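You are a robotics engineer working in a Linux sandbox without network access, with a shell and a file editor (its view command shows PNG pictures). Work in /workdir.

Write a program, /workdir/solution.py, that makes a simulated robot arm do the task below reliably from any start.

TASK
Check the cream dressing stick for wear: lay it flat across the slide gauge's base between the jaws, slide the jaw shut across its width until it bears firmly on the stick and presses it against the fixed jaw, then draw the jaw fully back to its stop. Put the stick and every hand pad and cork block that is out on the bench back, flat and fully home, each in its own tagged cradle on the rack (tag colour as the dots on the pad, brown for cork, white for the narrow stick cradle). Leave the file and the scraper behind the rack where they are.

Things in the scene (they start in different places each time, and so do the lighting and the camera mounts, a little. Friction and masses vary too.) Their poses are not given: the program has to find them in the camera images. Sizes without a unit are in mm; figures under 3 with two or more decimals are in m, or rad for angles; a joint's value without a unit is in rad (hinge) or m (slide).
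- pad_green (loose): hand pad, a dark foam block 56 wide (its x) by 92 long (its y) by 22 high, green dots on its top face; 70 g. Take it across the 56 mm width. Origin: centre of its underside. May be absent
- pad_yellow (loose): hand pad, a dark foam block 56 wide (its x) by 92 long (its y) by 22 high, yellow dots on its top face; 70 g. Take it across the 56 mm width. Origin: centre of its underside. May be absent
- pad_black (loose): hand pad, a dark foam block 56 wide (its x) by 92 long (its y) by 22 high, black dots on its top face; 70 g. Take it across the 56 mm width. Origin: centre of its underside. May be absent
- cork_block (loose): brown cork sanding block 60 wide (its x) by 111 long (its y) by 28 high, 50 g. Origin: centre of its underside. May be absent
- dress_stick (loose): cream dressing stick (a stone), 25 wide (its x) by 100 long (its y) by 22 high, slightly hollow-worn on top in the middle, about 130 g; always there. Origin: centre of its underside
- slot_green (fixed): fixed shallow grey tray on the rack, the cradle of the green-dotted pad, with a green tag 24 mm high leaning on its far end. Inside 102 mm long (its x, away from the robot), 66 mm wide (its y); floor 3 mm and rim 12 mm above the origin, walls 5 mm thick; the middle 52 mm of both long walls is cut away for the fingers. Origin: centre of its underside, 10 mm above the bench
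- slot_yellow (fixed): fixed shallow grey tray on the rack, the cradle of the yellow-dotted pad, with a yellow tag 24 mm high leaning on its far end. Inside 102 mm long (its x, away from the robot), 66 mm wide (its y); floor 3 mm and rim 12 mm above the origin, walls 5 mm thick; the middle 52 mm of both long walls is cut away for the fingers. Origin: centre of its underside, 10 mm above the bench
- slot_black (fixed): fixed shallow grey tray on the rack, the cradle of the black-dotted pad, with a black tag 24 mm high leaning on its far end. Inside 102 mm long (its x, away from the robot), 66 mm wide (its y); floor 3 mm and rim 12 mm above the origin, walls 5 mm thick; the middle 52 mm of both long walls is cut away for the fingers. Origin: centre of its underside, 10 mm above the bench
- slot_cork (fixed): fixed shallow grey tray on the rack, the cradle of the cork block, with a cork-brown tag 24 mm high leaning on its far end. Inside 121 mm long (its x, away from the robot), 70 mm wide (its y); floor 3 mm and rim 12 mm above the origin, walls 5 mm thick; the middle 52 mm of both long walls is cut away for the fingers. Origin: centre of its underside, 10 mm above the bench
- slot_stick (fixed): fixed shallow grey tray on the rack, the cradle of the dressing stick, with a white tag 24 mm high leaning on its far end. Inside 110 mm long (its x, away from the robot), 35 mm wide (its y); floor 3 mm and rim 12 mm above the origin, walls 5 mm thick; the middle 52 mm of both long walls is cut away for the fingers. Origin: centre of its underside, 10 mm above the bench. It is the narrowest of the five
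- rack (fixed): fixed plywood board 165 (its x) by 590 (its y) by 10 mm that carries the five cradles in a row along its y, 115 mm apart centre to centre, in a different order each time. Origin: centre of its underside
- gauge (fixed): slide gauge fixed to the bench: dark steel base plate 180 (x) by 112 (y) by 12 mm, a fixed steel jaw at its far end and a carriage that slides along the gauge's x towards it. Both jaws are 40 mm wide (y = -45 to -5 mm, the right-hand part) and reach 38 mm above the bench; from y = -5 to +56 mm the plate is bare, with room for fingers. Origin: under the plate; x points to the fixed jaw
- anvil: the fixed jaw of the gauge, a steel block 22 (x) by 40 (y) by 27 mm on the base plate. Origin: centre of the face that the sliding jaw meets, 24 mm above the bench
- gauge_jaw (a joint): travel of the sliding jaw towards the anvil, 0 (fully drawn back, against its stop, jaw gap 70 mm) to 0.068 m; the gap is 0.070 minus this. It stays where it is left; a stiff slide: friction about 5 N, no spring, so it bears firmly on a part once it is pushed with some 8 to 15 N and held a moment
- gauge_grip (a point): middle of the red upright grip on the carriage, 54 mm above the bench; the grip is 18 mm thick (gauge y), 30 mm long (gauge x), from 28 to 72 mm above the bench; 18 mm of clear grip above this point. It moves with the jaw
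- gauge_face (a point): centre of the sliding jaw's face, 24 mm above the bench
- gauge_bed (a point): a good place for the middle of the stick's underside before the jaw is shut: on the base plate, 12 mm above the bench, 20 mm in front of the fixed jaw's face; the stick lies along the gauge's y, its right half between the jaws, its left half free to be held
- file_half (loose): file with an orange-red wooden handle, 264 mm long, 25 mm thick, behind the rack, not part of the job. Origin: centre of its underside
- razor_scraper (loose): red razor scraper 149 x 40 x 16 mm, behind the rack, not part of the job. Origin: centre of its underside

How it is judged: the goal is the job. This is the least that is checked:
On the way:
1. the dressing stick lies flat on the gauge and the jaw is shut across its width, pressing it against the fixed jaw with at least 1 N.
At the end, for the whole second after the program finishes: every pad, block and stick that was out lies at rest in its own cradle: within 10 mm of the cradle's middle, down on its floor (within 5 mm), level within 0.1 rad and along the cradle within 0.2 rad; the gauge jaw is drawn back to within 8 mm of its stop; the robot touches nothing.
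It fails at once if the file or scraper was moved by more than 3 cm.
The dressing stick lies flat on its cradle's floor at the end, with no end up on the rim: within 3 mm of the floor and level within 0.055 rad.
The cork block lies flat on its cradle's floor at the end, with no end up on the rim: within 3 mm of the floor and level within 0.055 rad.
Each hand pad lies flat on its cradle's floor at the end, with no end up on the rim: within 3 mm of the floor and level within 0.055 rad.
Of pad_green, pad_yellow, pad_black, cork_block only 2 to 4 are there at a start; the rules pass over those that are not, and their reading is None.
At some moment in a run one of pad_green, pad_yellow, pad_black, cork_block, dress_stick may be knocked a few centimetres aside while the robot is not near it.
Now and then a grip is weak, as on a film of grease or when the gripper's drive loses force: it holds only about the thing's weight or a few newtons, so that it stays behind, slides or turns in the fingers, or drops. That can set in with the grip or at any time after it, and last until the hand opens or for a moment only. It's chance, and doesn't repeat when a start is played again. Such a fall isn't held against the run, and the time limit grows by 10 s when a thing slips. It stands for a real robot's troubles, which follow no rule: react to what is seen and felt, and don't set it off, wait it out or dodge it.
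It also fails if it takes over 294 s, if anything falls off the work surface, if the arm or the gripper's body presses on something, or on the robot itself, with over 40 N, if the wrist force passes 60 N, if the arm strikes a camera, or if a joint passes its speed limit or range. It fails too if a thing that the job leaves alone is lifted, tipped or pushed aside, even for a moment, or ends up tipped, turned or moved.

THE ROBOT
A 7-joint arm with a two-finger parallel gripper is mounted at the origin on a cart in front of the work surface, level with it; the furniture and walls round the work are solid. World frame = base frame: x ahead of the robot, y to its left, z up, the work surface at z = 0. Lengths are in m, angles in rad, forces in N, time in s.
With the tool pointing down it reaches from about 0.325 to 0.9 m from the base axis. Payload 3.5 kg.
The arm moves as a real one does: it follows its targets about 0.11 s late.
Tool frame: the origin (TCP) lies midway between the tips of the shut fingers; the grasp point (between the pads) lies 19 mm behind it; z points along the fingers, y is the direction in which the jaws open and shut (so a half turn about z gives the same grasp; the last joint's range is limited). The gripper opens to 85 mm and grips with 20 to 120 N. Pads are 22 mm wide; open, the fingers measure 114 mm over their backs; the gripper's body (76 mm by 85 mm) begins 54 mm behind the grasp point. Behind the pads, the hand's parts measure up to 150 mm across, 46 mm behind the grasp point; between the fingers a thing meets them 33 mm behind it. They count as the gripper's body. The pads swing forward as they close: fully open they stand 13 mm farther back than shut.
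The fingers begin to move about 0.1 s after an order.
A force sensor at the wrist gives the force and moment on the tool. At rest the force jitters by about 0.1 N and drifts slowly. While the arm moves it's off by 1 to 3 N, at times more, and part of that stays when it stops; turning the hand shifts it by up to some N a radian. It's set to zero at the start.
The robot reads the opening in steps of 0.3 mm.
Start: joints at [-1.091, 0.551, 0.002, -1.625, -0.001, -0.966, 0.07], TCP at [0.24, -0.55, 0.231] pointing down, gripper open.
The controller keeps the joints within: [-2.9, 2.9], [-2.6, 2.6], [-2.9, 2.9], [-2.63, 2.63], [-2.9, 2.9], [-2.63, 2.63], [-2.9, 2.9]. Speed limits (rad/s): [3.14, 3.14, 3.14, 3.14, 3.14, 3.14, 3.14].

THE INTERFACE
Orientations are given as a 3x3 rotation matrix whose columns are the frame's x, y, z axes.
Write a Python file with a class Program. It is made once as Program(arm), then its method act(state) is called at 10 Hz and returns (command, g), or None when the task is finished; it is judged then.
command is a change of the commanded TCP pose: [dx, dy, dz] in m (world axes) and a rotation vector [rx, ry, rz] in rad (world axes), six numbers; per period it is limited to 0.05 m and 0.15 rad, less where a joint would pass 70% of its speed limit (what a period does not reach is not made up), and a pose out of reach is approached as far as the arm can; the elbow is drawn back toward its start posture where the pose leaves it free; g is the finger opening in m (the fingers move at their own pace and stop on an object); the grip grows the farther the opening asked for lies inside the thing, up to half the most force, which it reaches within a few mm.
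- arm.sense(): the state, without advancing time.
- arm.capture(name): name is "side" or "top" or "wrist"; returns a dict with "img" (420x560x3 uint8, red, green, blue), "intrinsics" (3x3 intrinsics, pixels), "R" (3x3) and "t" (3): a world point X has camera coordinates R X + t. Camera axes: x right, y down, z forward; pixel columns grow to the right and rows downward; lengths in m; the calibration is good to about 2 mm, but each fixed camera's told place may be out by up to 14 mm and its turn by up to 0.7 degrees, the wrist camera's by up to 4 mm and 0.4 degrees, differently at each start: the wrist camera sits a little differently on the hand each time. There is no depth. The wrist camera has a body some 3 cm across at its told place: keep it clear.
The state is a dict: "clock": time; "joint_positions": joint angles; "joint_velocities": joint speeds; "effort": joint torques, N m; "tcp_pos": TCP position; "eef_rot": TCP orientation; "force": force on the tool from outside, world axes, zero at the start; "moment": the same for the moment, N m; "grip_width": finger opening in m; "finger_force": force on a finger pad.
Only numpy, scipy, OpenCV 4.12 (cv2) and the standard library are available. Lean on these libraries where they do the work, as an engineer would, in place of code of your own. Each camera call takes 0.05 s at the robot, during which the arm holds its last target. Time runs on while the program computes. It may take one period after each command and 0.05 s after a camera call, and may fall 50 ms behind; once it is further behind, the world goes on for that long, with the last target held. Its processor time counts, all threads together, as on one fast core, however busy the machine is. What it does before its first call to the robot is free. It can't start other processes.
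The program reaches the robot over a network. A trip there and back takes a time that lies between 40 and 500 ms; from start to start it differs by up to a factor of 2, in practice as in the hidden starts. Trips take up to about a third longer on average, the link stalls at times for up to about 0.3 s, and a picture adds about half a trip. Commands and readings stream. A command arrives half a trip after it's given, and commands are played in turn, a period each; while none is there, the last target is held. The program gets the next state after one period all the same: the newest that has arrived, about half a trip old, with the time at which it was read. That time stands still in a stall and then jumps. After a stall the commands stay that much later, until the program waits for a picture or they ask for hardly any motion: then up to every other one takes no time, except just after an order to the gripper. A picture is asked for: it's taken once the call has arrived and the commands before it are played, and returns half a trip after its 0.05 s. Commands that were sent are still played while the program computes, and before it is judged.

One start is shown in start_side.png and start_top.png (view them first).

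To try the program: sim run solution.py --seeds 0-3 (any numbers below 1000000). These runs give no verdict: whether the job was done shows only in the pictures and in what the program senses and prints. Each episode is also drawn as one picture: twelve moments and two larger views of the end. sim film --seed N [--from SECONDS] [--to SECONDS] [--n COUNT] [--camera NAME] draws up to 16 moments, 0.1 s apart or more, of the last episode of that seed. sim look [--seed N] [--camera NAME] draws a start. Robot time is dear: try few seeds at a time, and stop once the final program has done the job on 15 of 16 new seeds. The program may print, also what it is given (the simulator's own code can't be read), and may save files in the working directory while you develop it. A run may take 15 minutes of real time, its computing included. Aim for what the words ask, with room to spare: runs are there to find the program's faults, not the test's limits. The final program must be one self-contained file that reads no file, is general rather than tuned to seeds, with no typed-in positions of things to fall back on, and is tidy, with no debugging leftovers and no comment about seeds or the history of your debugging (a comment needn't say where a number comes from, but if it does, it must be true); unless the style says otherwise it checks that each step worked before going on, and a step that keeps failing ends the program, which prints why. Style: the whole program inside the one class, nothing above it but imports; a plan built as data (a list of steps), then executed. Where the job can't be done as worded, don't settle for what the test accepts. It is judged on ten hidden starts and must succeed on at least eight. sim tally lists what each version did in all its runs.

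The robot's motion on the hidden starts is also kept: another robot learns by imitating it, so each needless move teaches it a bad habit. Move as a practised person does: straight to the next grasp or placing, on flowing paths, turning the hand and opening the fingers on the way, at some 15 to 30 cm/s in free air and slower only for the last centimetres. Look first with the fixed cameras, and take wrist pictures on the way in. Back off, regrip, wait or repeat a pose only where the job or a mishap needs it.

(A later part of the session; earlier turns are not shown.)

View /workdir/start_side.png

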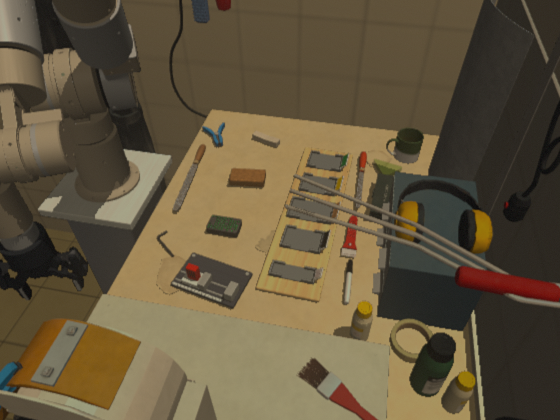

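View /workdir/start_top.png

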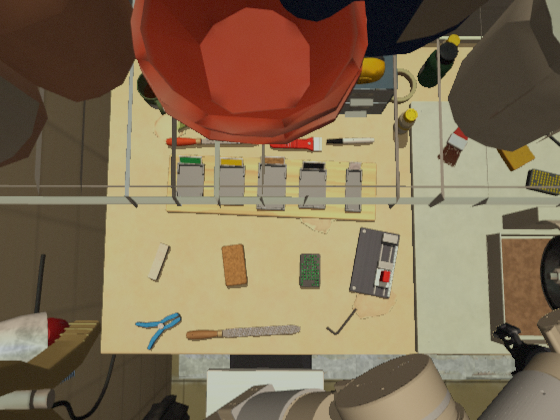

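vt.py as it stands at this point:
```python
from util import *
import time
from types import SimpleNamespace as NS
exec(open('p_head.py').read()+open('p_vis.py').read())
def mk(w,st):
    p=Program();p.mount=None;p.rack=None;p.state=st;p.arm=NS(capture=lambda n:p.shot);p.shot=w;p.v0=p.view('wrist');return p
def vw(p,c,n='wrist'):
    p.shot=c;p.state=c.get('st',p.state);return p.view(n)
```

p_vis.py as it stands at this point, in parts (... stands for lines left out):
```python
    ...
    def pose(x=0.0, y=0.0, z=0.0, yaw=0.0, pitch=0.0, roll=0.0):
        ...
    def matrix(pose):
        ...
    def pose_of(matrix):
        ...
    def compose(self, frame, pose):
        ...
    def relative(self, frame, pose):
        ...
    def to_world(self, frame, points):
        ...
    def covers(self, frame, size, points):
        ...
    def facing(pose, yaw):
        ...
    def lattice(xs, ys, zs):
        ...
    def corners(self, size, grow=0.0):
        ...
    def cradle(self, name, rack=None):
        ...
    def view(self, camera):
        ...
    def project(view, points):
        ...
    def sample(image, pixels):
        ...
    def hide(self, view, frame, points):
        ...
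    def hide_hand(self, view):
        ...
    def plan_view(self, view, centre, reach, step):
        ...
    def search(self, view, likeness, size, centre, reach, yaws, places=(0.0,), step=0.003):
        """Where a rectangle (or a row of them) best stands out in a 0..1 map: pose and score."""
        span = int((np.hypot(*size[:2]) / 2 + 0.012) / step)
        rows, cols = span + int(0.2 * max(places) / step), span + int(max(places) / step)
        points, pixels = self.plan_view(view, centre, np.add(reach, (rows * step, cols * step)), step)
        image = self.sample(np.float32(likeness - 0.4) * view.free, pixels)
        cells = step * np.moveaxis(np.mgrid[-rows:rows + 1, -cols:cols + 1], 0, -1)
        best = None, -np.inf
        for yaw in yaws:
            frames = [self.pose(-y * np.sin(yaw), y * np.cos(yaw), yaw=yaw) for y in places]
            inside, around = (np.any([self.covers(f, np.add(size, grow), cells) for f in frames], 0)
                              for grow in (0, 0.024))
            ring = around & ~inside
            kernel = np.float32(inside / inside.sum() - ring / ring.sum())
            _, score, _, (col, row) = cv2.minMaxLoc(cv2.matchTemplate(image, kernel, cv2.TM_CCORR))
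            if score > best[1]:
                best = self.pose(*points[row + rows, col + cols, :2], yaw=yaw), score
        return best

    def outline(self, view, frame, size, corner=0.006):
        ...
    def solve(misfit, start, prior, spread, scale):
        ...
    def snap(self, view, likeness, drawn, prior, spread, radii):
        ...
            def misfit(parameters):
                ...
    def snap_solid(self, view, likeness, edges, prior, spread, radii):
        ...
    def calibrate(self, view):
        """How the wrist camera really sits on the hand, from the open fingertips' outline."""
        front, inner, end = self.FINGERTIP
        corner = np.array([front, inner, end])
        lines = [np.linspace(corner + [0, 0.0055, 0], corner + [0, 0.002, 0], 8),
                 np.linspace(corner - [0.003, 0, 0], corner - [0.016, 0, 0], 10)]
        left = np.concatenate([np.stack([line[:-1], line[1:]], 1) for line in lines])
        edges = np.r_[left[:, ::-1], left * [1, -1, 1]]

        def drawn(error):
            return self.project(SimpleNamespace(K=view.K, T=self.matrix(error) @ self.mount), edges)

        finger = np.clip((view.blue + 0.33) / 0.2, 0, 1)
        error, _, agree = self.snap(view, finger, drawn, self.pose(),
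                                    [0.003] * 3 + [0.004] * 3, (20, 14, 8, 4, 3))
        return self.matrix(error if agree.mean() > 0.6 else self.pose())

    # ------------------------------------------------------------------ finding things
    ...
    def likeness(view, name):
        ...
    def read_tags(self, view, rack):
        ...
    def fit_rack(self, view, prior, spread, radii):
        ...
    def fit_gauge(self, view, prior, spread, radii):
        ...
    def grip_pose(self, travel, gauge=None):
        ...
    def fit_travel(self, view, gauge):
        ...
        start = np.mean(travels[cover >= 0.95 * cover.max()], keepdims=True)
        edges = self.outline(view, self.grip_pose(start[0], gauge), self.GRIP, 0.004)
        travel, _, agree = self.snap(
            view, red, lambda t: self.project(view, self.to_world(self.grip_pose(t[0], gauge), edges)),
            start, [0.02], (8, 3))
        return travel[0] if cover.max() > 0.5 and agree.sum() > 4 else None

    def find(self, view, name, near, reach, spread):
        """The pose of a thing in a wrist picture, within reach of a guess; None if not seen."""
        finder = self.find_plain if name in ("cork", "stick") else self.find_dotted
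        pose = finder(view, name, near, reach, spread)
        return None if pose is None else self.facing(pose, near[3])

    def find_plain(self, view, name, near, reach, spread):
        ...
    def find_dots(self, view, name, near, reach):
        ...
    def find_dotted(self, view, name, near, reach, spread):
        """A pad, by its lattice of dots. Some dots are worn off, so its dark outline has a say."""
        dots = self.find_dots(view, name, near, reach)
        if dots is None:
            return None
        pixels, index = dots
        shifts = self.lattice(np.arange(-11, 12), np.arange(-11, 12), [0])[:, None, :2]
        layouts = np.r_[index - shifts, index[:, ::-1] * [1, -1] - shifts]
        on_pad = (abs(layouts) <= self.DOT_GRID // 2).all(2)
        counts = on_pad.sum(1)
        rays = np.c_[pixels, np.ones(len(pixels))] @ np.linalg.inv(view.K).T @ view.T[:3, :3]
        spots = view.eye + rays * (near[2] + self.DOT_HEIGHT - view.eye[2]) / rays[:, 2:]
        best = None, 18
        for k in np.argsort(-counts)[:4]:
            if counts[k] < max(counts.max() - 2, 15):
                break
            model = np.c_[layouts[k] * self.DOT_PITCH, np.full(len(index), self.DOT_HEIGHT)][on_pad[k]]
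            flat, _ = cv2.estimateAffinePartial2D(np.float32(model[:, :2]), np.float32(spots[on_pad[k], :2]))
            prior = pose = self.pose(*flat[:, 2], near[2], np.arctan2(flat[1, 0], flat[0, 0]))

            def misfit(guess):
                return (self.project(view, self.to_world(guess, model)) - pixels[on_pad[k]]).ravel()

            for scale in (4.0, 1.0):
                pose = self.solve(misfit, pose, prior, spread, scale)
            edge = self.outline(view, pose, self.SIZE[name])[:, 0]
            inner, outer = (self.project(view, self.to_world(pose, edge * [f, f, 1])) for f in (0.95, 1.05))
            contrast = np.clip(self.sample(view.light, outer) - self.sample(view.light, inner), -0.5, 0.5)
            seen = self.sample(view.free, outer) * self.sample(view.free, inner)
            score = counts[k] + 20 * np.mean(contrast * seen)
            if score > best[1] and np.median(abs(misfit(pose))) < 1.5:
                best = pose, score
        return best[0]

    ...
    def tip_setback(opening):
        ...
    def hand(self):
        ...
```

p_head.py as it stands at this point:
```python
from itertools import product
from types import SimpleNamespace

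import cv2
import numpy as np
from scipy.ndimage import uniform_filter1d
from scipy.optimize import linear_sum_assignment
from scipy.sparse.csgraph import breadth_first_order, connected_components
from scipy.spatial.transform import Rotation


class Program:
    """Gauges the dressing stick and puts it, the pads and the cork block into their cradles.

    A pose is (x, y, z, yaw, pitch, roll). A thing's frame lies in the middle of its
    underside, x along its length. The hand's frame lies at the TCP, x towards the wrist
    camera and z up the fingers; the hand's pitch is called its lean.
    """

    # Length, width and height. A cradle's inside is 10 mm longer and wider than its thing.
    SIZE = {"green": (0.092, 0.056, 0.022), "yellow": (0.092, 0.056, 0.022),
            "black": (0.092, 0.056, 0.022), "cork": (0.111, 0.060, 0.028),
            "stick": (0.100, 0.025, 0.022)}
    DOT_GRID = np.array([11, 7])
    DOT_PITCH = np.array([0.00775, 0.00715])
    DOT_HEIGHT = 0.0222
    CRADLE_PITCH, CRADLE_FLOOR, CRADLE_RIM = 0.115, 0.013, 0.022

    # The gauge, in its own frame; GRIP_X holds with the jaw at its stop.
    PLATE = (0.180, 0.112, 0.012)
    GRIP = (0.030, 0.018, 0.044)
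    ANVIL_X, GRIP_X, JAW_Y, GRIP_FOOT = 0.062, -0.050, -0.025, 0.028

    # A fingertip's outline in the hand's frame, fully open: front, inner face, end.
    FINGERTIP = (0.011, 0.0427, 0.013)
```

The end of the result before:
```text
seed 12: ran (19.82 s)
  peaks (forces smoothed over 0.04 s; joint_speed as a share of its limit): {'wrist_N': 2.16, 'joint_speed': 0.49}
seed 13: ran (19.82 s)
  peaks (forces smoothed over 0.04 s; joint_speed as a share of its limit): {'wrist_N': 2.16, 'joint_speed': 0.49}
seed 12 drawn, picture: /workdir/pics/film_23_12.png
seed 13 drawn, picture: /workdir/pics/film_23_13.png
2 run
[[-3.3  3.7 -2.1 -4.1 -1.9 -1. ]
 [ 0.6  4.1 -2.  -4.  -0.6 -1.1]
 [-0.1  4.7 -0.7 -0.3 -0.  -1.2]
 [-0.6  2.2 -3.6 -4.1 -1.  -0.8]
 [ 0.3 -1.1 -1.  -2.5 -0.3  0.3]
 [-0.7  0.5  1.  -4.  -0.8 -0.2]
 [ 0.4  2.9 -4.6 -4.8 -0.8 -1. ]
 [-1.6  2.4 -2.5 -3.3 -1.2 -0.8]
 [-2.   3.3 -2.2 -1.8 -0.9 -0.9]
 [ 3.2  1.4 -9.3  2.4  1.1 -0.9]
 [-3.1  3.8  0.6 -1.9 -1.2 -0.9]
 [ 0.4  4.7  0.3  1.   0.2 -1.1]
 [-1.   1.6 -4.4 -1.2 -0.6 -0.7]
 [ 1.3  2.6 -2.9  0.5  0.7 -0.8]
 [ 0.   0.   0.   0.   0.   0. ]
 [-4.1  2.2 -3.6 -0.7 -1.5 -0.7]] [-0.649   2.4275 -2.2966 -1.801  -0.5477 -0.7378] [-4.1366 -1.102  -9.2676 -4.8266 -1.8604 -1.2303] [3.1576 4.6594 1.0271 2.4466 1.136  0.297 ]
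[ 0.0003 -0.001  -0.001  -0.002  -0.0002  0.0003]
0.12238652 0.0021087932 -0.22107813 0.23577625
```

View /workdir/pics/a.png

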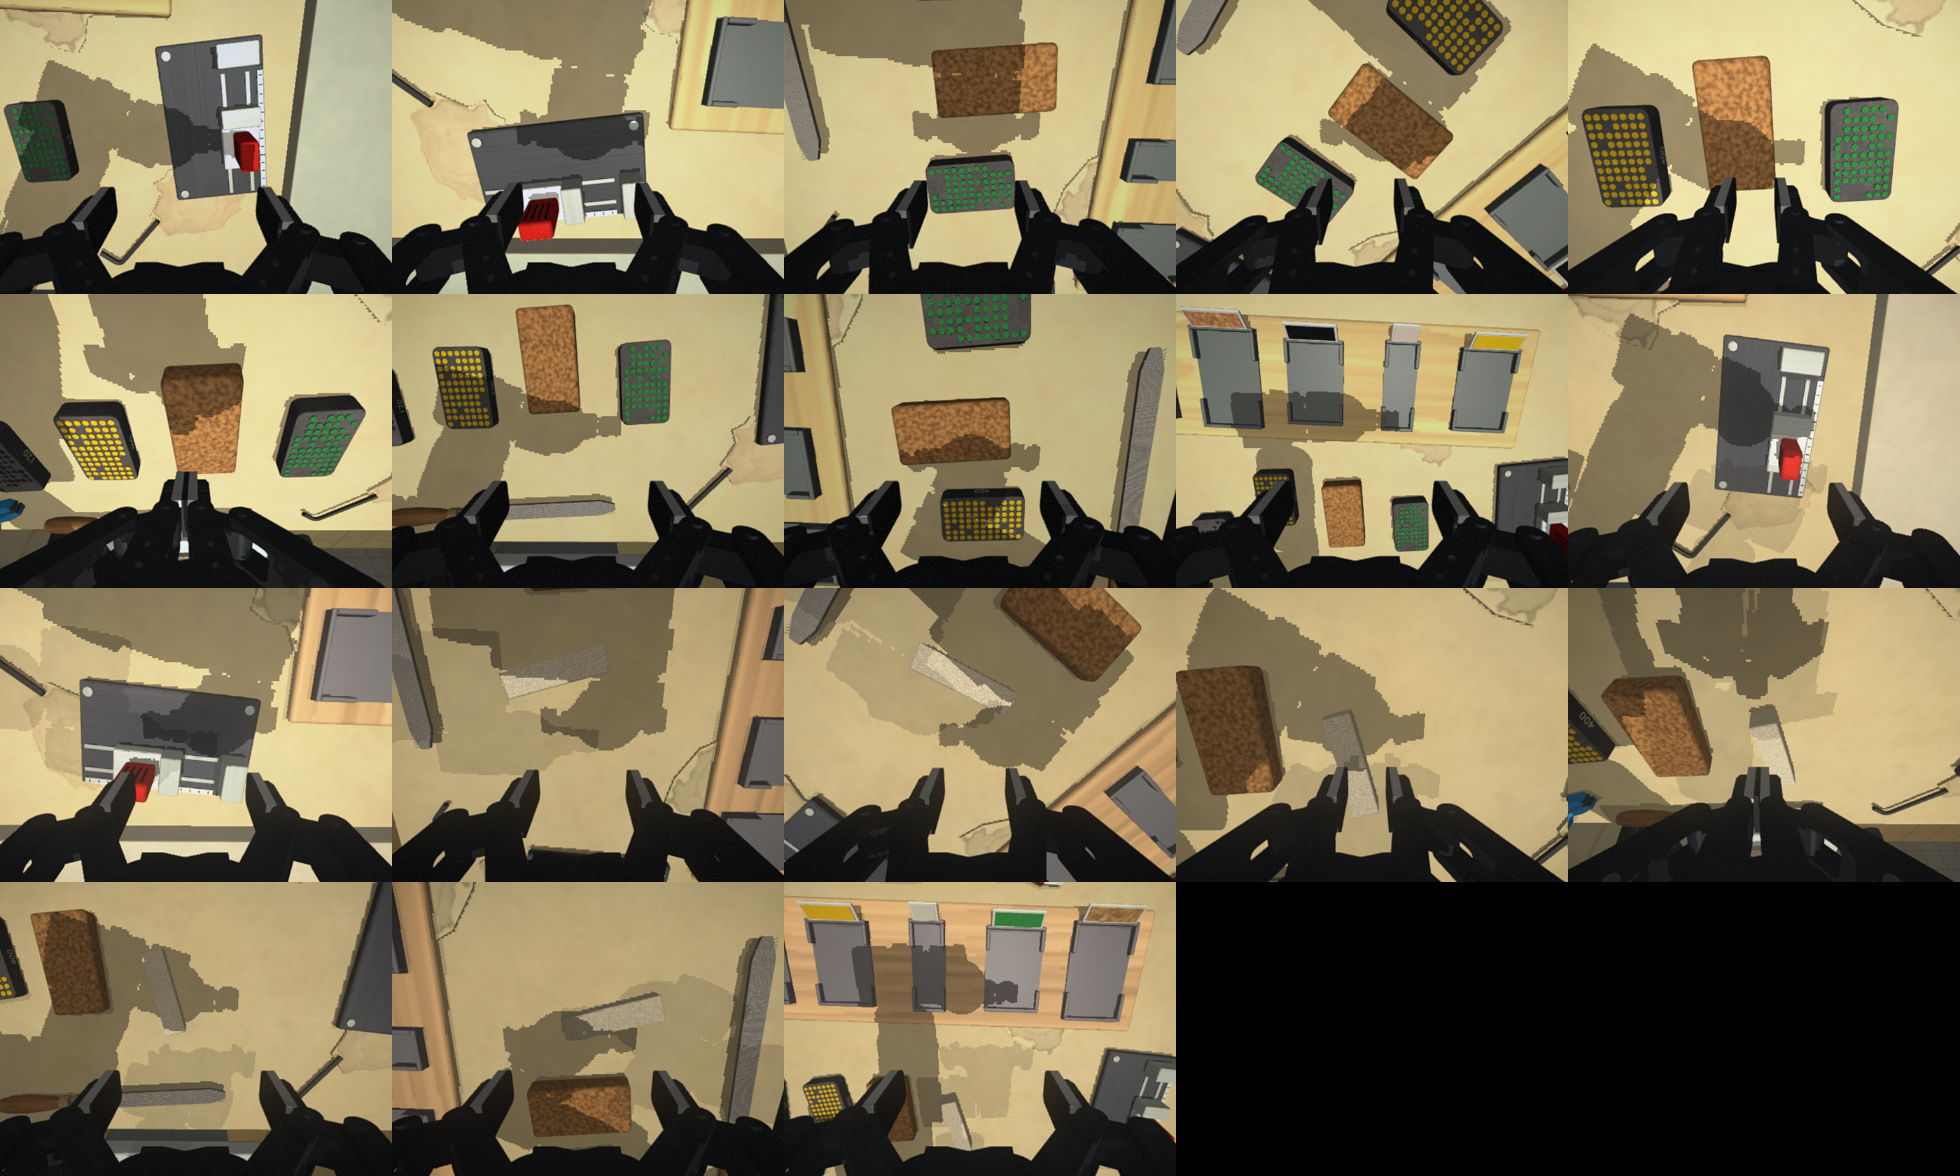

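```bash
cd /workdir; export OMP_NUM_THREADS=1; cat > ba.py <<'E'
from vt import *
from scipy.optimize import least_squares
src=open('p_head.py').read()+open('p_vis.py').read().replace("                best = pose, score\n        return best[0]","                best = pose, score; self.obs=(pose,model,pixels[on_pad[k]])\n        return best[0]")
exec(src);import vt;vt.Program=Program
ims=[]
def over(p,w,err):
    im=cv2.resize(w['img'],None,fx=6,fy=6,interpolation=cv2.INTER_CUBIC);f,i,e=p.FINGERTIP
    for s in(-1,1):
        X=np.array([[f,(i+.007)*s,e],[f,i*s,e],[f-.022,i*s,e],[f-.022,i*s,e+.02]]);u=p.project(NS(K=w['intrinsics'],T=err@p.mount),X);cv2.polylines(im,[(u*6+2.5).astype(np.int32)],False,(0,255,0))
    return np.hstack([im[1500:2000,750:1150],im[1500:2000,2080:2480]])
for (L,P),pads in ((load('d2')[0],{'green':(.43,-.11),'yellow':(.425,.09)}),(load('d1')[0],{'black':(.445,-.02)})):
    W=[c for c in P if c['name']=='wrist'][:19];p=mk(W[0],W[0]['st']);O=[];x0=[]
    for j,(n,xy) in enumerate(pads.items()):
      for c in W[1:]:
        v=vw(p,c);r=p.find(v,n,p.pose(*xy),.04,[.03,.03,0,.3,0,0])
        if r is not None:
            po,m,px=p.obs;s=np.sign(np.cos(po[3]));O.append((j,np.r_[np.c_[c['R'],c['t']],[[0,0,0,1]]],m*[s,s,1],px));last=r;print(n,r,len(m))
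      x0+=list(last[[0,1,3]])
    K=W[0]['intrinsics']
    def res(x,intr):
        o=[]
        for j,T,m,px in O:
            a=x[11+3*j:14+3*j];X=p.to_world(p.pose(a[0],a[1],0,a[2]),m*(1+x[8:11]));T=p.matrix(x[:6])@T;c=X@T[:3,:3].T+T[:3,3];u=c[:,:2]/c[:,2:]
            u=u*(1+intr*(x[6]+x[7]*(u**2).sum(1,keepdims=True)));o.append((u*K[0,0]+K[:2,2]-px).ravel())
        return np.concatenate(o)
    for intr in (1,0):
        r=least_squares(res,np.r_[np.zeros(11),x0],args=(intr,),loss='soft_l1',x_scale=.01);print(r.x[:11],np.median(abs(r.fun)))
    print('finger',p.pose_of(p.mount_error));ims.append(over(p,W[0],p.matrix(r.x[:6])))
D=load('d0')
for i in (9,14): p=mk(D[i]['wrist'],D[i]['st']);ims.append(over(p,D[i]['wrist'],p.mount_error))
save('a',grid(ims,2))
E
python3 ba.py
```

View /workdir/pics/a.png

```text
green [ 0.431  -0.1259  0.      0.0726  0.      0.    ] 60
green [ 0.4272 -0.1209  0.      0.0739  0.      0.    ] 60
green [ 0.4257 -0.1211  0.      0.0735  0.      0.    ] 33
green [ 0.4298 -0.1225  0.      0.0751  0.      0.    ] 59
green [ 0.4309 -0.1211  0.      0.0757  0.      0.    ] 60
green [ 0.4289 -0.1234  0.      0.072   0.      0.    ] 60
green [ 0.4271 -0.1247  0.      0.0717  0.      0.    ] 43
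green [ 0.4538 -0.1199  0.      0.0703  0.      0.    ] 23
yellow [0.4199 0.0826 0.     0.0262 0.     0.    ] 52
yellow [0.4239 0.081  0.     0.0234 0.     0.    ] 68
yellow [0.4256 0.0807 0.     0.0201 0.     0.    ] 71
yellow [0.4231 0.0811 0.     0.0225 0.     0.    ] 71
yellow [0.4214 0.0793 0.     0.025  0.     0.    ] 66
[ 0.0002  0.0001 -0.0047  0.0045 -0.0061  0.0011 -0.0067 -0.0085  0.0098  0.018  -0.0537] 0.2934580642987452
[-0.0002 -0.     -0.0024  0.0047 -0.0048  0.0006  0.1486 -0.1007  0.0109  0.0153 -0.0529] 0.29466150552514847
finger [-0.0009  0.0016 -0.0043 -0.0012 -0.0006 -0.0007]
black [ 0.4464 -0.0217  0.     -0.0643  0.      0.    ] 50
black [ 0.4464 -0.0216  0.     -0.0658  0.      0.    ] 50
black [ 0.445  -0.019   0.     -0.0631  0.      0.    ] 50
black [ 0.445  -0.0189  0.     -0.0655  0.      0.    ] 50
black [ 0.4442 -0.0235  0.     -0.0635  0.      0.    ] 48
black [ 0.4441 -0.0235  0.     -0.0642  0.      0.    ] 49
black [ 0.4457 -0.0192  0.     -0.0636  0.      0.    ] 50
black [ 0.4457 -0.0192  0.     -0.0629  0.      0.    ] 49
black [ 0.4463 -0.0216  0.     -0.066   0.      0.    ] 50
black [ 0.4462 -0.0217  0.     -0.0647  0.      0.    ] 49
[ 0.0001 -0.0026  0.0032  0.0075  0.0011  0.0006  0.0092  0.0136  0.0104  0.0121 -0.0897] 0.27686367122132083
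[ 0.0003 -0.0027  0.0005  0.0074  0.0004  0.0004  0.0555 -0.1252  0.0106  0.0145 -0.094 ] 0.277595941071894
finger [ 0.0003 -0.001  -0.001  -0.002  -0.0002  0.0003]
```

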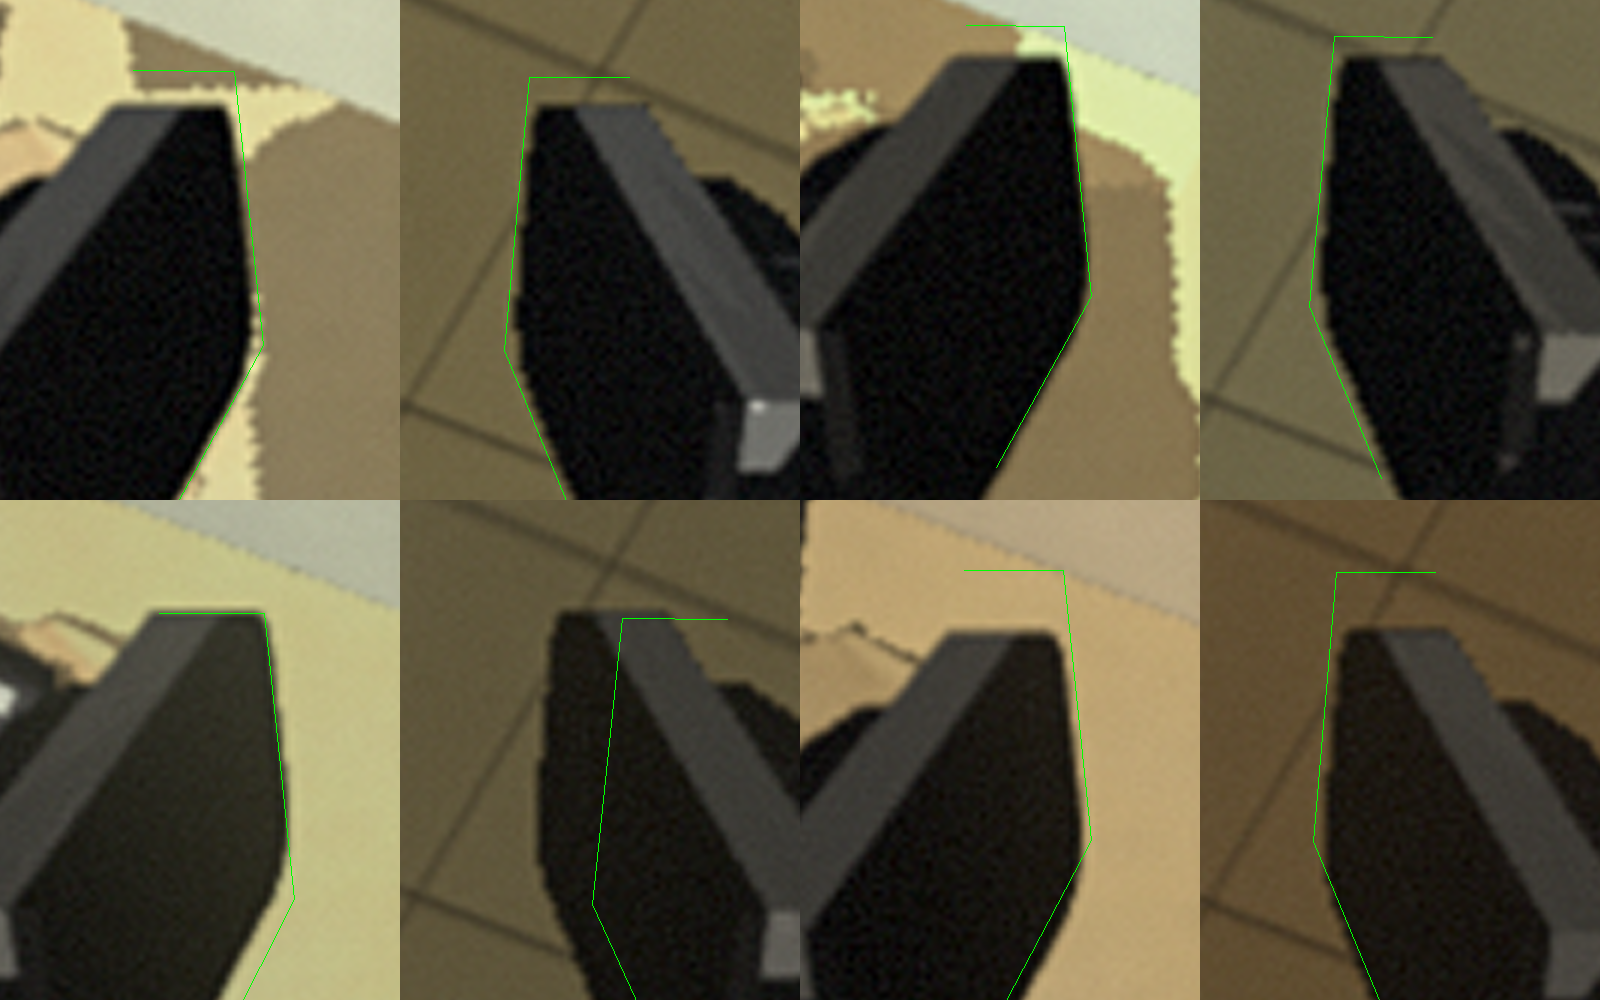

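```bash
cd /workdir; export OMP_NUM_THREADS=1; cat > ed.py <<'E'
def sub(f,*pairs):
    s=open(f).read()
    for a,b in zip(pairs[::2],pairs[1::2]):
        assert s.count(a)==1,(s.count(a),a)
        s=s.replace(a,b)
    open(f,'w').write(s)
E
python3 - <<'E'
from ed import sub
sub('p_head.py','0.00775, 0.00715','0.00783, 0.00726','0.0222','0.021','(0.011, 0.0427, 0.013)','(0.0088, 0.0432, 0.013)')
sub('p_vis.py','finger = np.clip((view.blue + 0.33) / 0.2, 0, 1)','finger = 0.4 * np.clip((view.blue + 0.33) / 0.2, 0, 1) + np.clip(1.3 - np.exp(view.light) / 80, 0, 1)',
'''        for k in np.argsort(-counts)[:4]:
            if counts[k] < max(counts.max() - 2, 15):
                break
''','''        for k in np.argsort(-counts)[:6]:
            if counts[k] < max(counts.max() - 2, 15):
                break
''','20 * np.mean(contrast * seen)','20 * np.mean(contrast * seen) - 50 * np.linalg.norm(pose[:2] - near[:2])',
'best = None, 18','best = None, 15',
'''            inside, around = (np.any([self.covers(f, np.add(size, grow), cells) for f in frames], 0)
                              for grow in (0, 0.024))
            ring = around & ~inside
            kernel = np.float32(inside / inside.sum() - ring / ring.sum())
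''','''            zones = np.zeros((2 * rows + 1, 2 * cols + 1), np.uint8)
            for (zone, grow), frame in product(((1, 0.012), (2, -step / 2)), frames):
                cells = self.to_world(frame, self.corners(size, grow))[[0, 2, 6, 4], 1::-1] / step
                cv2.fillConvexPoly(zones, np.int32(16 * (cells + [cols, rows])), zone, shift=4)
            kernel = np.float32((zones == 2) / np.sum(zones == 2) - (zones == 1) / np.sum(zones == 1))
''',"        cells = step * np.moveaxis(np.mgrid[-rows:rows + 1, -cols:cols + 1], 0, -1)\n","",
'''    def find(self, view''','''    def overview(self):
        """Find the rack, its order, the gauge and the loose things with the fixed cameras."""
        views = [self.view("top"), self.view("side")]
        middle, reach = self.BENCH
        places = np.arange(-2, 3) * self.CRADLE_PITCH
        racks, gauges, votes = [], [], 0
        for view in views:
            grey = self.likeness(view, "grey")
            rack, rack_score = self.search(view, grey, (0.115, 0.074, 0), [*middle, 0.017], (reach[0], 0.14),
                                           np.linspace(-0.15, 0.15, 13), places, 0.004)
            gauge, gauge_score = self.search(view, grey * (view.light < -0.3), self.PLATE, [*middle, 0.01], reach,
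                                             np.linspace(-0.4, 0.4, 9), step=0.005)
            if min(rack_score, gauge_score) < 0.3:
                raise self.Mishap("the rack or the gauge is not in sight")
            racks.append(rack)
            gauges.append(self.fit_gauge(view, gauge, self.FLAT, (6, 3, 2))[0])
            votes = votes + self.read_tags(view, rack)
        self.order = [list(self.SIZE)[i] for i in linear_sum_assignment(votes, maximize=True)[1]]
        racks = [self.fit_rack(view, rack, self.FLAT, (4, 2))[0] for view, rack in zip(views, racks)]
        self.rack, self.gauge = np.mean(racks, 0), np.mean(gauges, 0)
        self.travel = self.fit_travel(views[0], gauges[0])
        self.dbg = votes, racks, gauges, {}

        top = views[0]
        self.hide(top, racks[0], self.corners((0.3, 0.62, 0)) + [0.06, 0, 0])
        self.hide(top, gauges[0], self.corners(self.PLATE, 0.006))
        self.things = {}
        for name in ("green", "yellow", "cork", "black", "stick"):
            size, likeness = self.SIZE[name], self.likeness(top, name)
            if name == "black":
                likeness = self.likeness(top, "grey") * (top.light < -0.3)
            elif name in ("green", "yellow"):
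                likeness = np.clip(4 * cv2.blur(likeness, (3, 3)), 0, 1)
            pose, score = self.search(top, likeness, size, [*middle, size[2]], reach,
                                      np.linspace(-0.6, 0.6, 13), step=0.004)
            self.dbg[3][name] = round(score, 2)
            if score > 0.4:
                self.hide(top, pose, self.corners(size, 0.004))
                self.things[name] = self.compose(self.rack, self.relative(racks[0], pose))
        if "stick" not in self.things or self.travel is None:
            raise self.Mishap("the stick or the gauge's grip is not in sight")

    def find(self, view''')
open('p_head.py','a').write('''    BENCH = ((0.54, 0.0), (0.2, 0.38))             # middle and half extent of the area searched
    FLAT = (0.03, 0.03, 0, 0.3, 0, 0)              # spread of the pose of a thing lying flat
    ASKEW = (0.03, 0.03, 0.008, 0.3, 0.12, 0.1)    # and of one that may lie on something

    class Mishap(Exception):
        """A step did not work."""

''')
E
cat > t3.py <<'E'
from vt import *
def ov(d):
    p=mk(d['wrist'],d['st']);old=p.arm;p.arm=NS(capture=lambda n:d[n]);t=time.time();p.overview();p.dt=time.time()-t;p.arm=old;return p
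if __name__=='__main__':
  for d in load('d0'):
    p=ov(d);v,r,g,s=p.dbg;a=linear_sum_assignment(v,maximize=True);m=[]
    for i,j in zip(*a): w=v.copy();w[i,j]=-9;m.append(v[a].sum()-w[linear_sum_assignment(w,maximize=True)].sum())
    print('%.2f'%p.dt,''.join(n[0] for n in p.order),'%.2f'%min(m),p.rack[[0,1,3]].round(3),(r[0]-r[1])[[0,1,3]].round(3),p.gauge[[0,1,3]].round(3),(g[0]-g[1])[[0,1,3]].round(3),'%.3f'%p.travel,list(s.values()),(p.pose_of(p.mount_error)[:3]*1e3).round(1))
    print('      ',' '.join(n[0]+str(x[[0,1,3]].round(2)) for n,x in p.things.items()))
  ims=[]
  for L,P in load('d2')+load('d1'):
    p=ov(dict(top=P[0],side=P[1],wrist=P[2],st=P[2]['st']));W=[c for c in P if c['name']=='wrist'][1:10];print()
    for i,c in enumerate(W):
        v=vw(p,c);o=''
        g,s,a=p.fit_gauge(v,p.gauge,p.FLAT,(40,20,8,3))
        if a.sum()>60: 
            o+='G%s %d/%d %s '%(g[[0,1,3]],a.sum(),s.sum(),p.fit_travel(v,g))
            if i==0 and len(ims)<3:
                T=v.T@p.matrix(g);ims.append(ortho(dict(c,R=T[:3,:3],t=T[:3,3]),-.1,.1,-.06,.02,.038,.0002))
        g,s,a=p.fit_rack(v,p.rack,p.FLAT,(40,20,8,3))
        if a.sum()>40: o+='R%s %d/%d '%(g[[0,1,3]],a.sum(),s.sum())
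        for n,x in p.things.items():
            r=p.find(v,n,x,.05,p.FLAT)
            if r is not None:o+=n[0]+str(r[[0,1,3]])
        print(i,o)
  save('a',grid(ims,3))
E
python3 t3.py
```

View /workdir/pics/a.png

```text
0.51 cybgs 0.42 [0.654 0.022 0.048] [-0.014  0.028 -0.001] [ 0.438 -0.321  0.184] [-0.013  0.026  0.012] 0.027 [0.57, 0.26, 0.34, 0.82, 0.88] [-3.5  2.3 -0.2]
       g[ 0.43 -0.13  0.  ] b[0.39 0.09 0.  ] s[0.4 0.3 0.1]
0.45 bgysc 0.38 [ 0.651 -0.007 -0.044] [ 0.003 -0.002  0.024] [ 0.449 -0.299  0.058] [ 0.011 -0.003  0.002] 0.031 [0.2, 0.2, 0.89, 0.82, 0.9] [ 0.4  2.5 -0.3]
       c[ 0.43  0.2  -0.11] b[ 0.43 -0.13 -0.01] s[0.43 0.3  0.19]
0.46 sbygc 0.56 [ 0.665 -0.001 -0.048] [ 0.002 -0.008 -0.008] [ 0.451 -0.304 -0.153] [-0.003 -0.006 -0.011] 0.020 [0.59, 0.25, 0.92, 0.8, 0.87] [-0.2  3.   1.1]
       g[0.46 0.3  0.  ] c[ 0.42 -0.12  0.  ] b[ 0.44 -0.01  0.1 ] s[0.43 0.1  0.1 ]
0.44 ycbsg 0.32 [ 0.658 -0.021  0.007] [-0.008 -0.003  0.008] [ 0.436 -0.317 -0.165] [-0.011 -0.009  0.008] 0.031 [0.55, 0.26, 0.9, 0.26, 0.83] [-0.8  0.8 -1.8]
       g[ 0.42 -0.14 -0.  ] c[0.44 0.18 0.1 ] s[ 0.44 -0.02  0.1 ]
0.49 cybgs 0.74 [ 0.654  0.015 -0.028] [ 0.008 -0.008 -0.015] [ 0.443 -0.303  0.083] [ 0.004 -0.002 -0.014] 0.016 [0.22, 0.22, 0.23, 0.65, 0.89] [ 0.1 -2.7  0.9]
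       b[ 0.44 -0.02  0.01] s[ 0.39 -0.11  0.21]
0.51 sycbg 0.00 [ 0.651  0.001 -0.053] [-0.003  0.007 -0.014] [ 0.431 -0.3   -0.115] [-0.005  0.013 -0.011] 0.026 [0.22, 0.22, 0.91, 0.62, 0.81] [-0.9 -1.   2.6]
       c[ 0.41 -0.02 -0.09] b[ 0.43  0.3  -0.09] s[ 0.44 -0.12  0.11]
Traceback (most recent call last):
  File "/workdir/t3.py", line 6, in <module>
    p=ov(d);v,r,g,s=p.dbg;a=linear_sum_assignment(v,maximize=True);m=[]
  File "/workdir/t3.py", line 3, in ov
    p=mk(d['wrist'],d['st']);old=p.arm;p.arm=NS(capture=lambda n:d[n]);t=time.time();p.overview();p.dt=time.time()-t;p.arm=old;return p
                                                                                     ~~~~~~~~~~^^
  File "<string>", line 359, in overview
vt.Program.Mishap: the stick or the gauge's grip is not in sight
```

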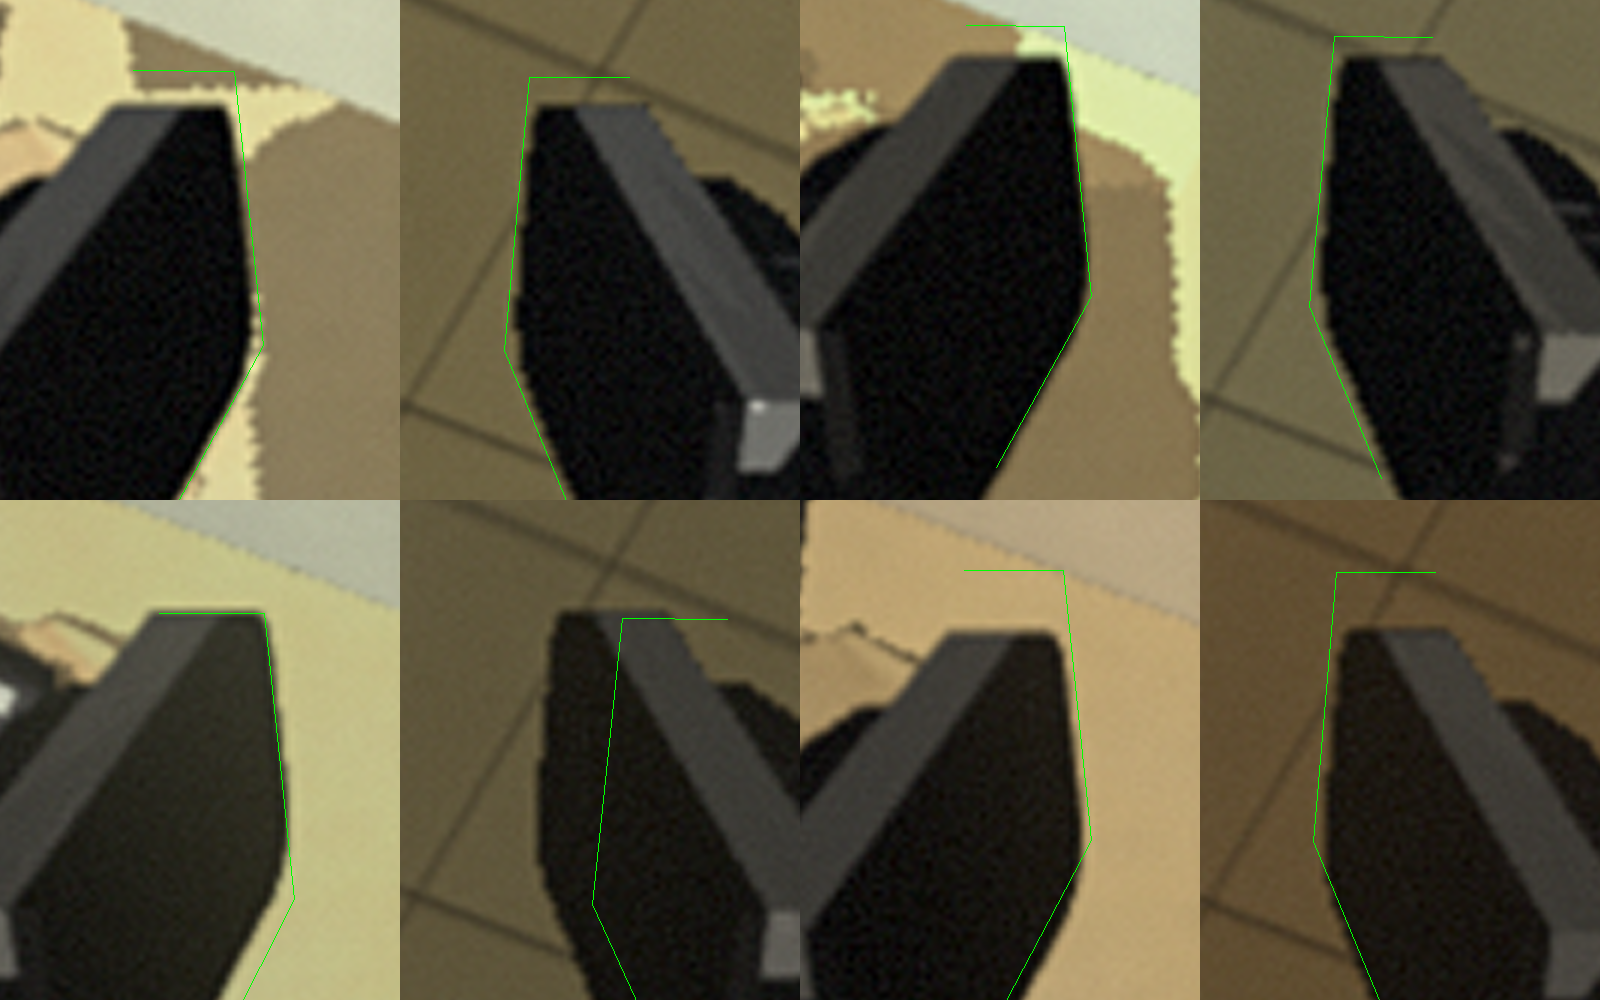

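```bash
cd /workdir; export OMP_NUM_THREADS=1; cat > t4.py <<'E'
from vt import *
ims=[]
for d in load('d0'):
    p=mk(d['wrist'],d['st']);p.arm=NS(capture=lambda n:d[n])
    try:p.overview()
    except Exception as e:print(e,p.travel)
    R=p.dbg[1];p.rack=None;V=[p.view('top'),p.view('side')];v=V[0]
    pts,px=p.plan_view(v,(.43,.09,.022),(.1,.28),.002);F=np.dstack([p.sample(c,px) for c in (v.light,v.blue,v.red)])
    m=cv2.morphologyEx(np.uint8(cv2.blur(abs(F[...,1]),(5,5))>.08),cv2.MORPH_OPEN,np.ones((7,7)));n,l=cv2.connectedComponents(cv2.erode(m,np.ones((5,5))))
    print(' '.join(str(F[l==i].mean(0).round(2)) for i in range(1,n)),'red',v.red[240:310,350:420].max().round(2))
    row=[]
    for k,v,r in zip(('top','side'),V,R):
        T=v.T@p.matrix(r);o=ortho(dict(d[k],R=T[:3,:3],t=T[:3,3]),.03,.1,-.29,.29,.033,.001);o[[16,46],::4]=255;row.append(o)
    v=V[1];print('     ',' '.join(n[0]+str(np.array([np.median(p.sample(c,p.project(v,p.to_world(R[1],p.lattice([.062+.009*(n=='cork')],np.arange(-.02,.02,.002)+(i-2)*.115,[.033]))))) for c in (v.light,v.blue,v.red)]).round(2)) for i,n in enumerate(p.order)))
    ims.append(np.hstack(row))
save('a',grid(ims,1))
E
python3 t4.py
```

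View /workdir/pics/a.png

```text
[-0.87  0.19 -0.03] [ 0.04  0.11 -0.02] [-0.74  0.18 -0.03] [-0.49 -0.14 -0.47] [-0.61 -0.14 -0.44] red 1.6
      c[-0.5  -0.16  0.21] y[-0.15 -0.69  0.04] b[-0.76  0.22 -0.06] g[-0.43 -0.35 -1.08] s[-0.05  0.21 -0.04]
[-0.44 -0.26  0.22] [-0.38 -0.42  0.04] [ 0.04  0.1  -0.02] [-0.86  0.19 -0.03] red 1.5
      b[-1.59  0.3  -0.12] g[-0.37 -0.43 -1.21] y[-0.1  -1.53  0.06] s[-0.08  0.17 -0.07] c[-0.51 -0.1   0.17]
[-0.44 -0.27  0.22] [ 0.04  0.11 -0.02] [-0.43 -0.42  0.05] [-0.87  0.19 -0.02] [-0.73  0.18 -0.02] [-0.53 -0.12 -0.44] [-0.69  0.   -0.26] [-0.62 -0.14 -0.45] red 1.58
      s[-0.15  0.23 -0.03] b[-1.56  0.33 -0.12] y[-0.21 -0.78  0.05] g[-0.45 -0.32 -1.04] c[-0.51 -0.11  0.18]
[-0.67  0.18 -0.03] [-0.39 -0.26  0.22] [ 0.08  0.1  -0.02] [-0.37 -0.42  0.04] red 1.38
      y[-0.17 -1.72  0.1 ] c[-0.54 -0.09  0.19] b[-0.71  0.21 -0.07] s[ 0.03  0.19 -0.07] g[-0.23 -0.29 -0.89]
[ 0.02  0.13 -0.  ] [-0.61 -0.09 -0.2 ] [-0.83  0.16  0.13] [-0.61 -0.12 -0.24] red 1.48
      c[-0.44 -0.18  0.36] y[-0.18 -1.98  0.21] b[-1.6   0.34  0.06] g[-0.36 -0.43 -1.11] s[-0.17  0.25  0.08]
[-0.33 -0.3   0.32] [-0.51 -0.08 -0.23] [-0.79  0.15  0.08] [ 0.06  0.12 -0.01] [-0.35 -0.42  0.09] [-0.48 -0.12 -0.29] [ 0.07  0.13 -0.01] red 1.65
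      s[0.   0.17 0.04] y[-0.16 -1.58  0.21] c[-0.48 -0.01  0.23] b[-1.03  0.15  0.02] g[-0.36 -0.28 -0.62]
the stick or the gauge's grip is not in sight None
[ 0.02  0.12 -0.01] [-0.35 -0.32  0.08] red 0.87
      y[-0.23 -2.01  0.2 ] b[-1.77  0.33  0.01] s[-0.21  0.22  0.02] c[-0.64 -0.17  0.25] g[-0.44 -0.4  -1.15]
[-0.42 -0.39  0.09] [ 0.05  0.11 -0.03] [-0.85  0.18  0.03] red 1.63
      g[-0.32 -0.38 -0.82] s[-0.09  0.22 -0.01] c[-0.48 -0.07  0.2 ] b[-0.97  0.14 -0.01] y[-0.15 -1.11  0.13]
[-0.64 -0.07 -0.19] [-0.42 -0.41  0.12] [-0.86  0.17  0.13] [ 0.02  0.13 -0.01] [-0.61 -0.09 -0.21] red 1.74
      b[-1.05  0.13  0.02] c[-0.38  0.01  0.2 ] s[-0.16  0.21  0.05] y[-0.1  -1.72  0.13] g[-0.3  -0.32 -0.65]
[-0.44 -0.41  0.09] [ 0.04  0.11 -0.03] [-0.87  0.18  0.05] [-0.74  0.17  0.04] [-0.47 -0.28  0.3 ] red 1.54
      y[-0.3  -1.07  0.16] g[-0.39 -0.32 -0.7 ] s[-0.29  0.2  -0.  ] b[-1.09  0.13 -0.01] c[-0.46 -0.11  0.22]
[-0.38 -0.21  0.19] [ 0.06  0.11 -0.02] [-0.69  0.11  0.  ] [-0.34 -0.32  0.04] red 0.95
      y[ 0.01 -1.95  0.05] b[-0.97  0.13 -0.  ] g[-0.28  0.01 -0.25] s[-0.05  0.2  -0.07] c[-0.3  -0.13  0.13]
[-0.71  0.17 -0.04] [-0.44 -0.27  0.23] [-0.83  0.19 -0.03] [-0.38 -0.41  0.04] [ 0.07  0.11 -0.02] red 1.46
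      y[-0.24 -0.83  0.03] s[-0.27  0.19 -0.04] b[-0.76  0.13 -0.02] g[-0.5  -0.22 -0.55] c[-0.65 -0.06  0.13]
[-0.87  0.18  0.01] [-0.41 -0.4   0.07] [-0.71  0.17  0.  ] [-0.41 -0.28  0.25] [ 0.04  0.1  -0.03] red 1.5
      y[-0.12 -1.81  0.1 ] s[-0.1   0.23 -0.01] b[-1.36  0.28 -0.07] c[-0.44 -0.08  0.22] g[-0.33 -0.27 -0.96]
the stick or the gauge's grip is not in sight None
[ 0.1   0.1  -0.02] [-0.32 -0.22  0.19] [-0.3  -0.34  0.04] [-0.49 -0.1  -0.26] red 0.88
      c[-0.43 -0.14  0.18] g[-0.33 -0.44 -1.35] s[-0.15  0.2  -0.06] y[-0.1  -1.94  0.13] b[-1.39  0.31 -0.11]
[-0.4  -0.26  0.22] [-1.24  0.2  -0.02] [-1.17  0.2  -0.03] [ 0.11  0.11 -0.02] [-0.35 -0.41  0.05] red 1.62
      b[-1.33  0.32 -0.12] c[-0.25 -0.17  0.19] y[ 0.01 -1.6   0.11] s[-0.04  0.24 -0.06] g[-0.11 -0.4  -1.1 ]
the stick or the gauge's grip is not in sight None
[-0.34 -0.24  0.28] [ 0.01  0.13 -0.  ] red 0.8
      s[-0.17  0.2   0.04] c[-0.6  -0.11  0.33] y[-0.16 -1.44  0.16] g[-0.48 -0.3  -0.9 ] b[-1.32  0.34  0.05]
```

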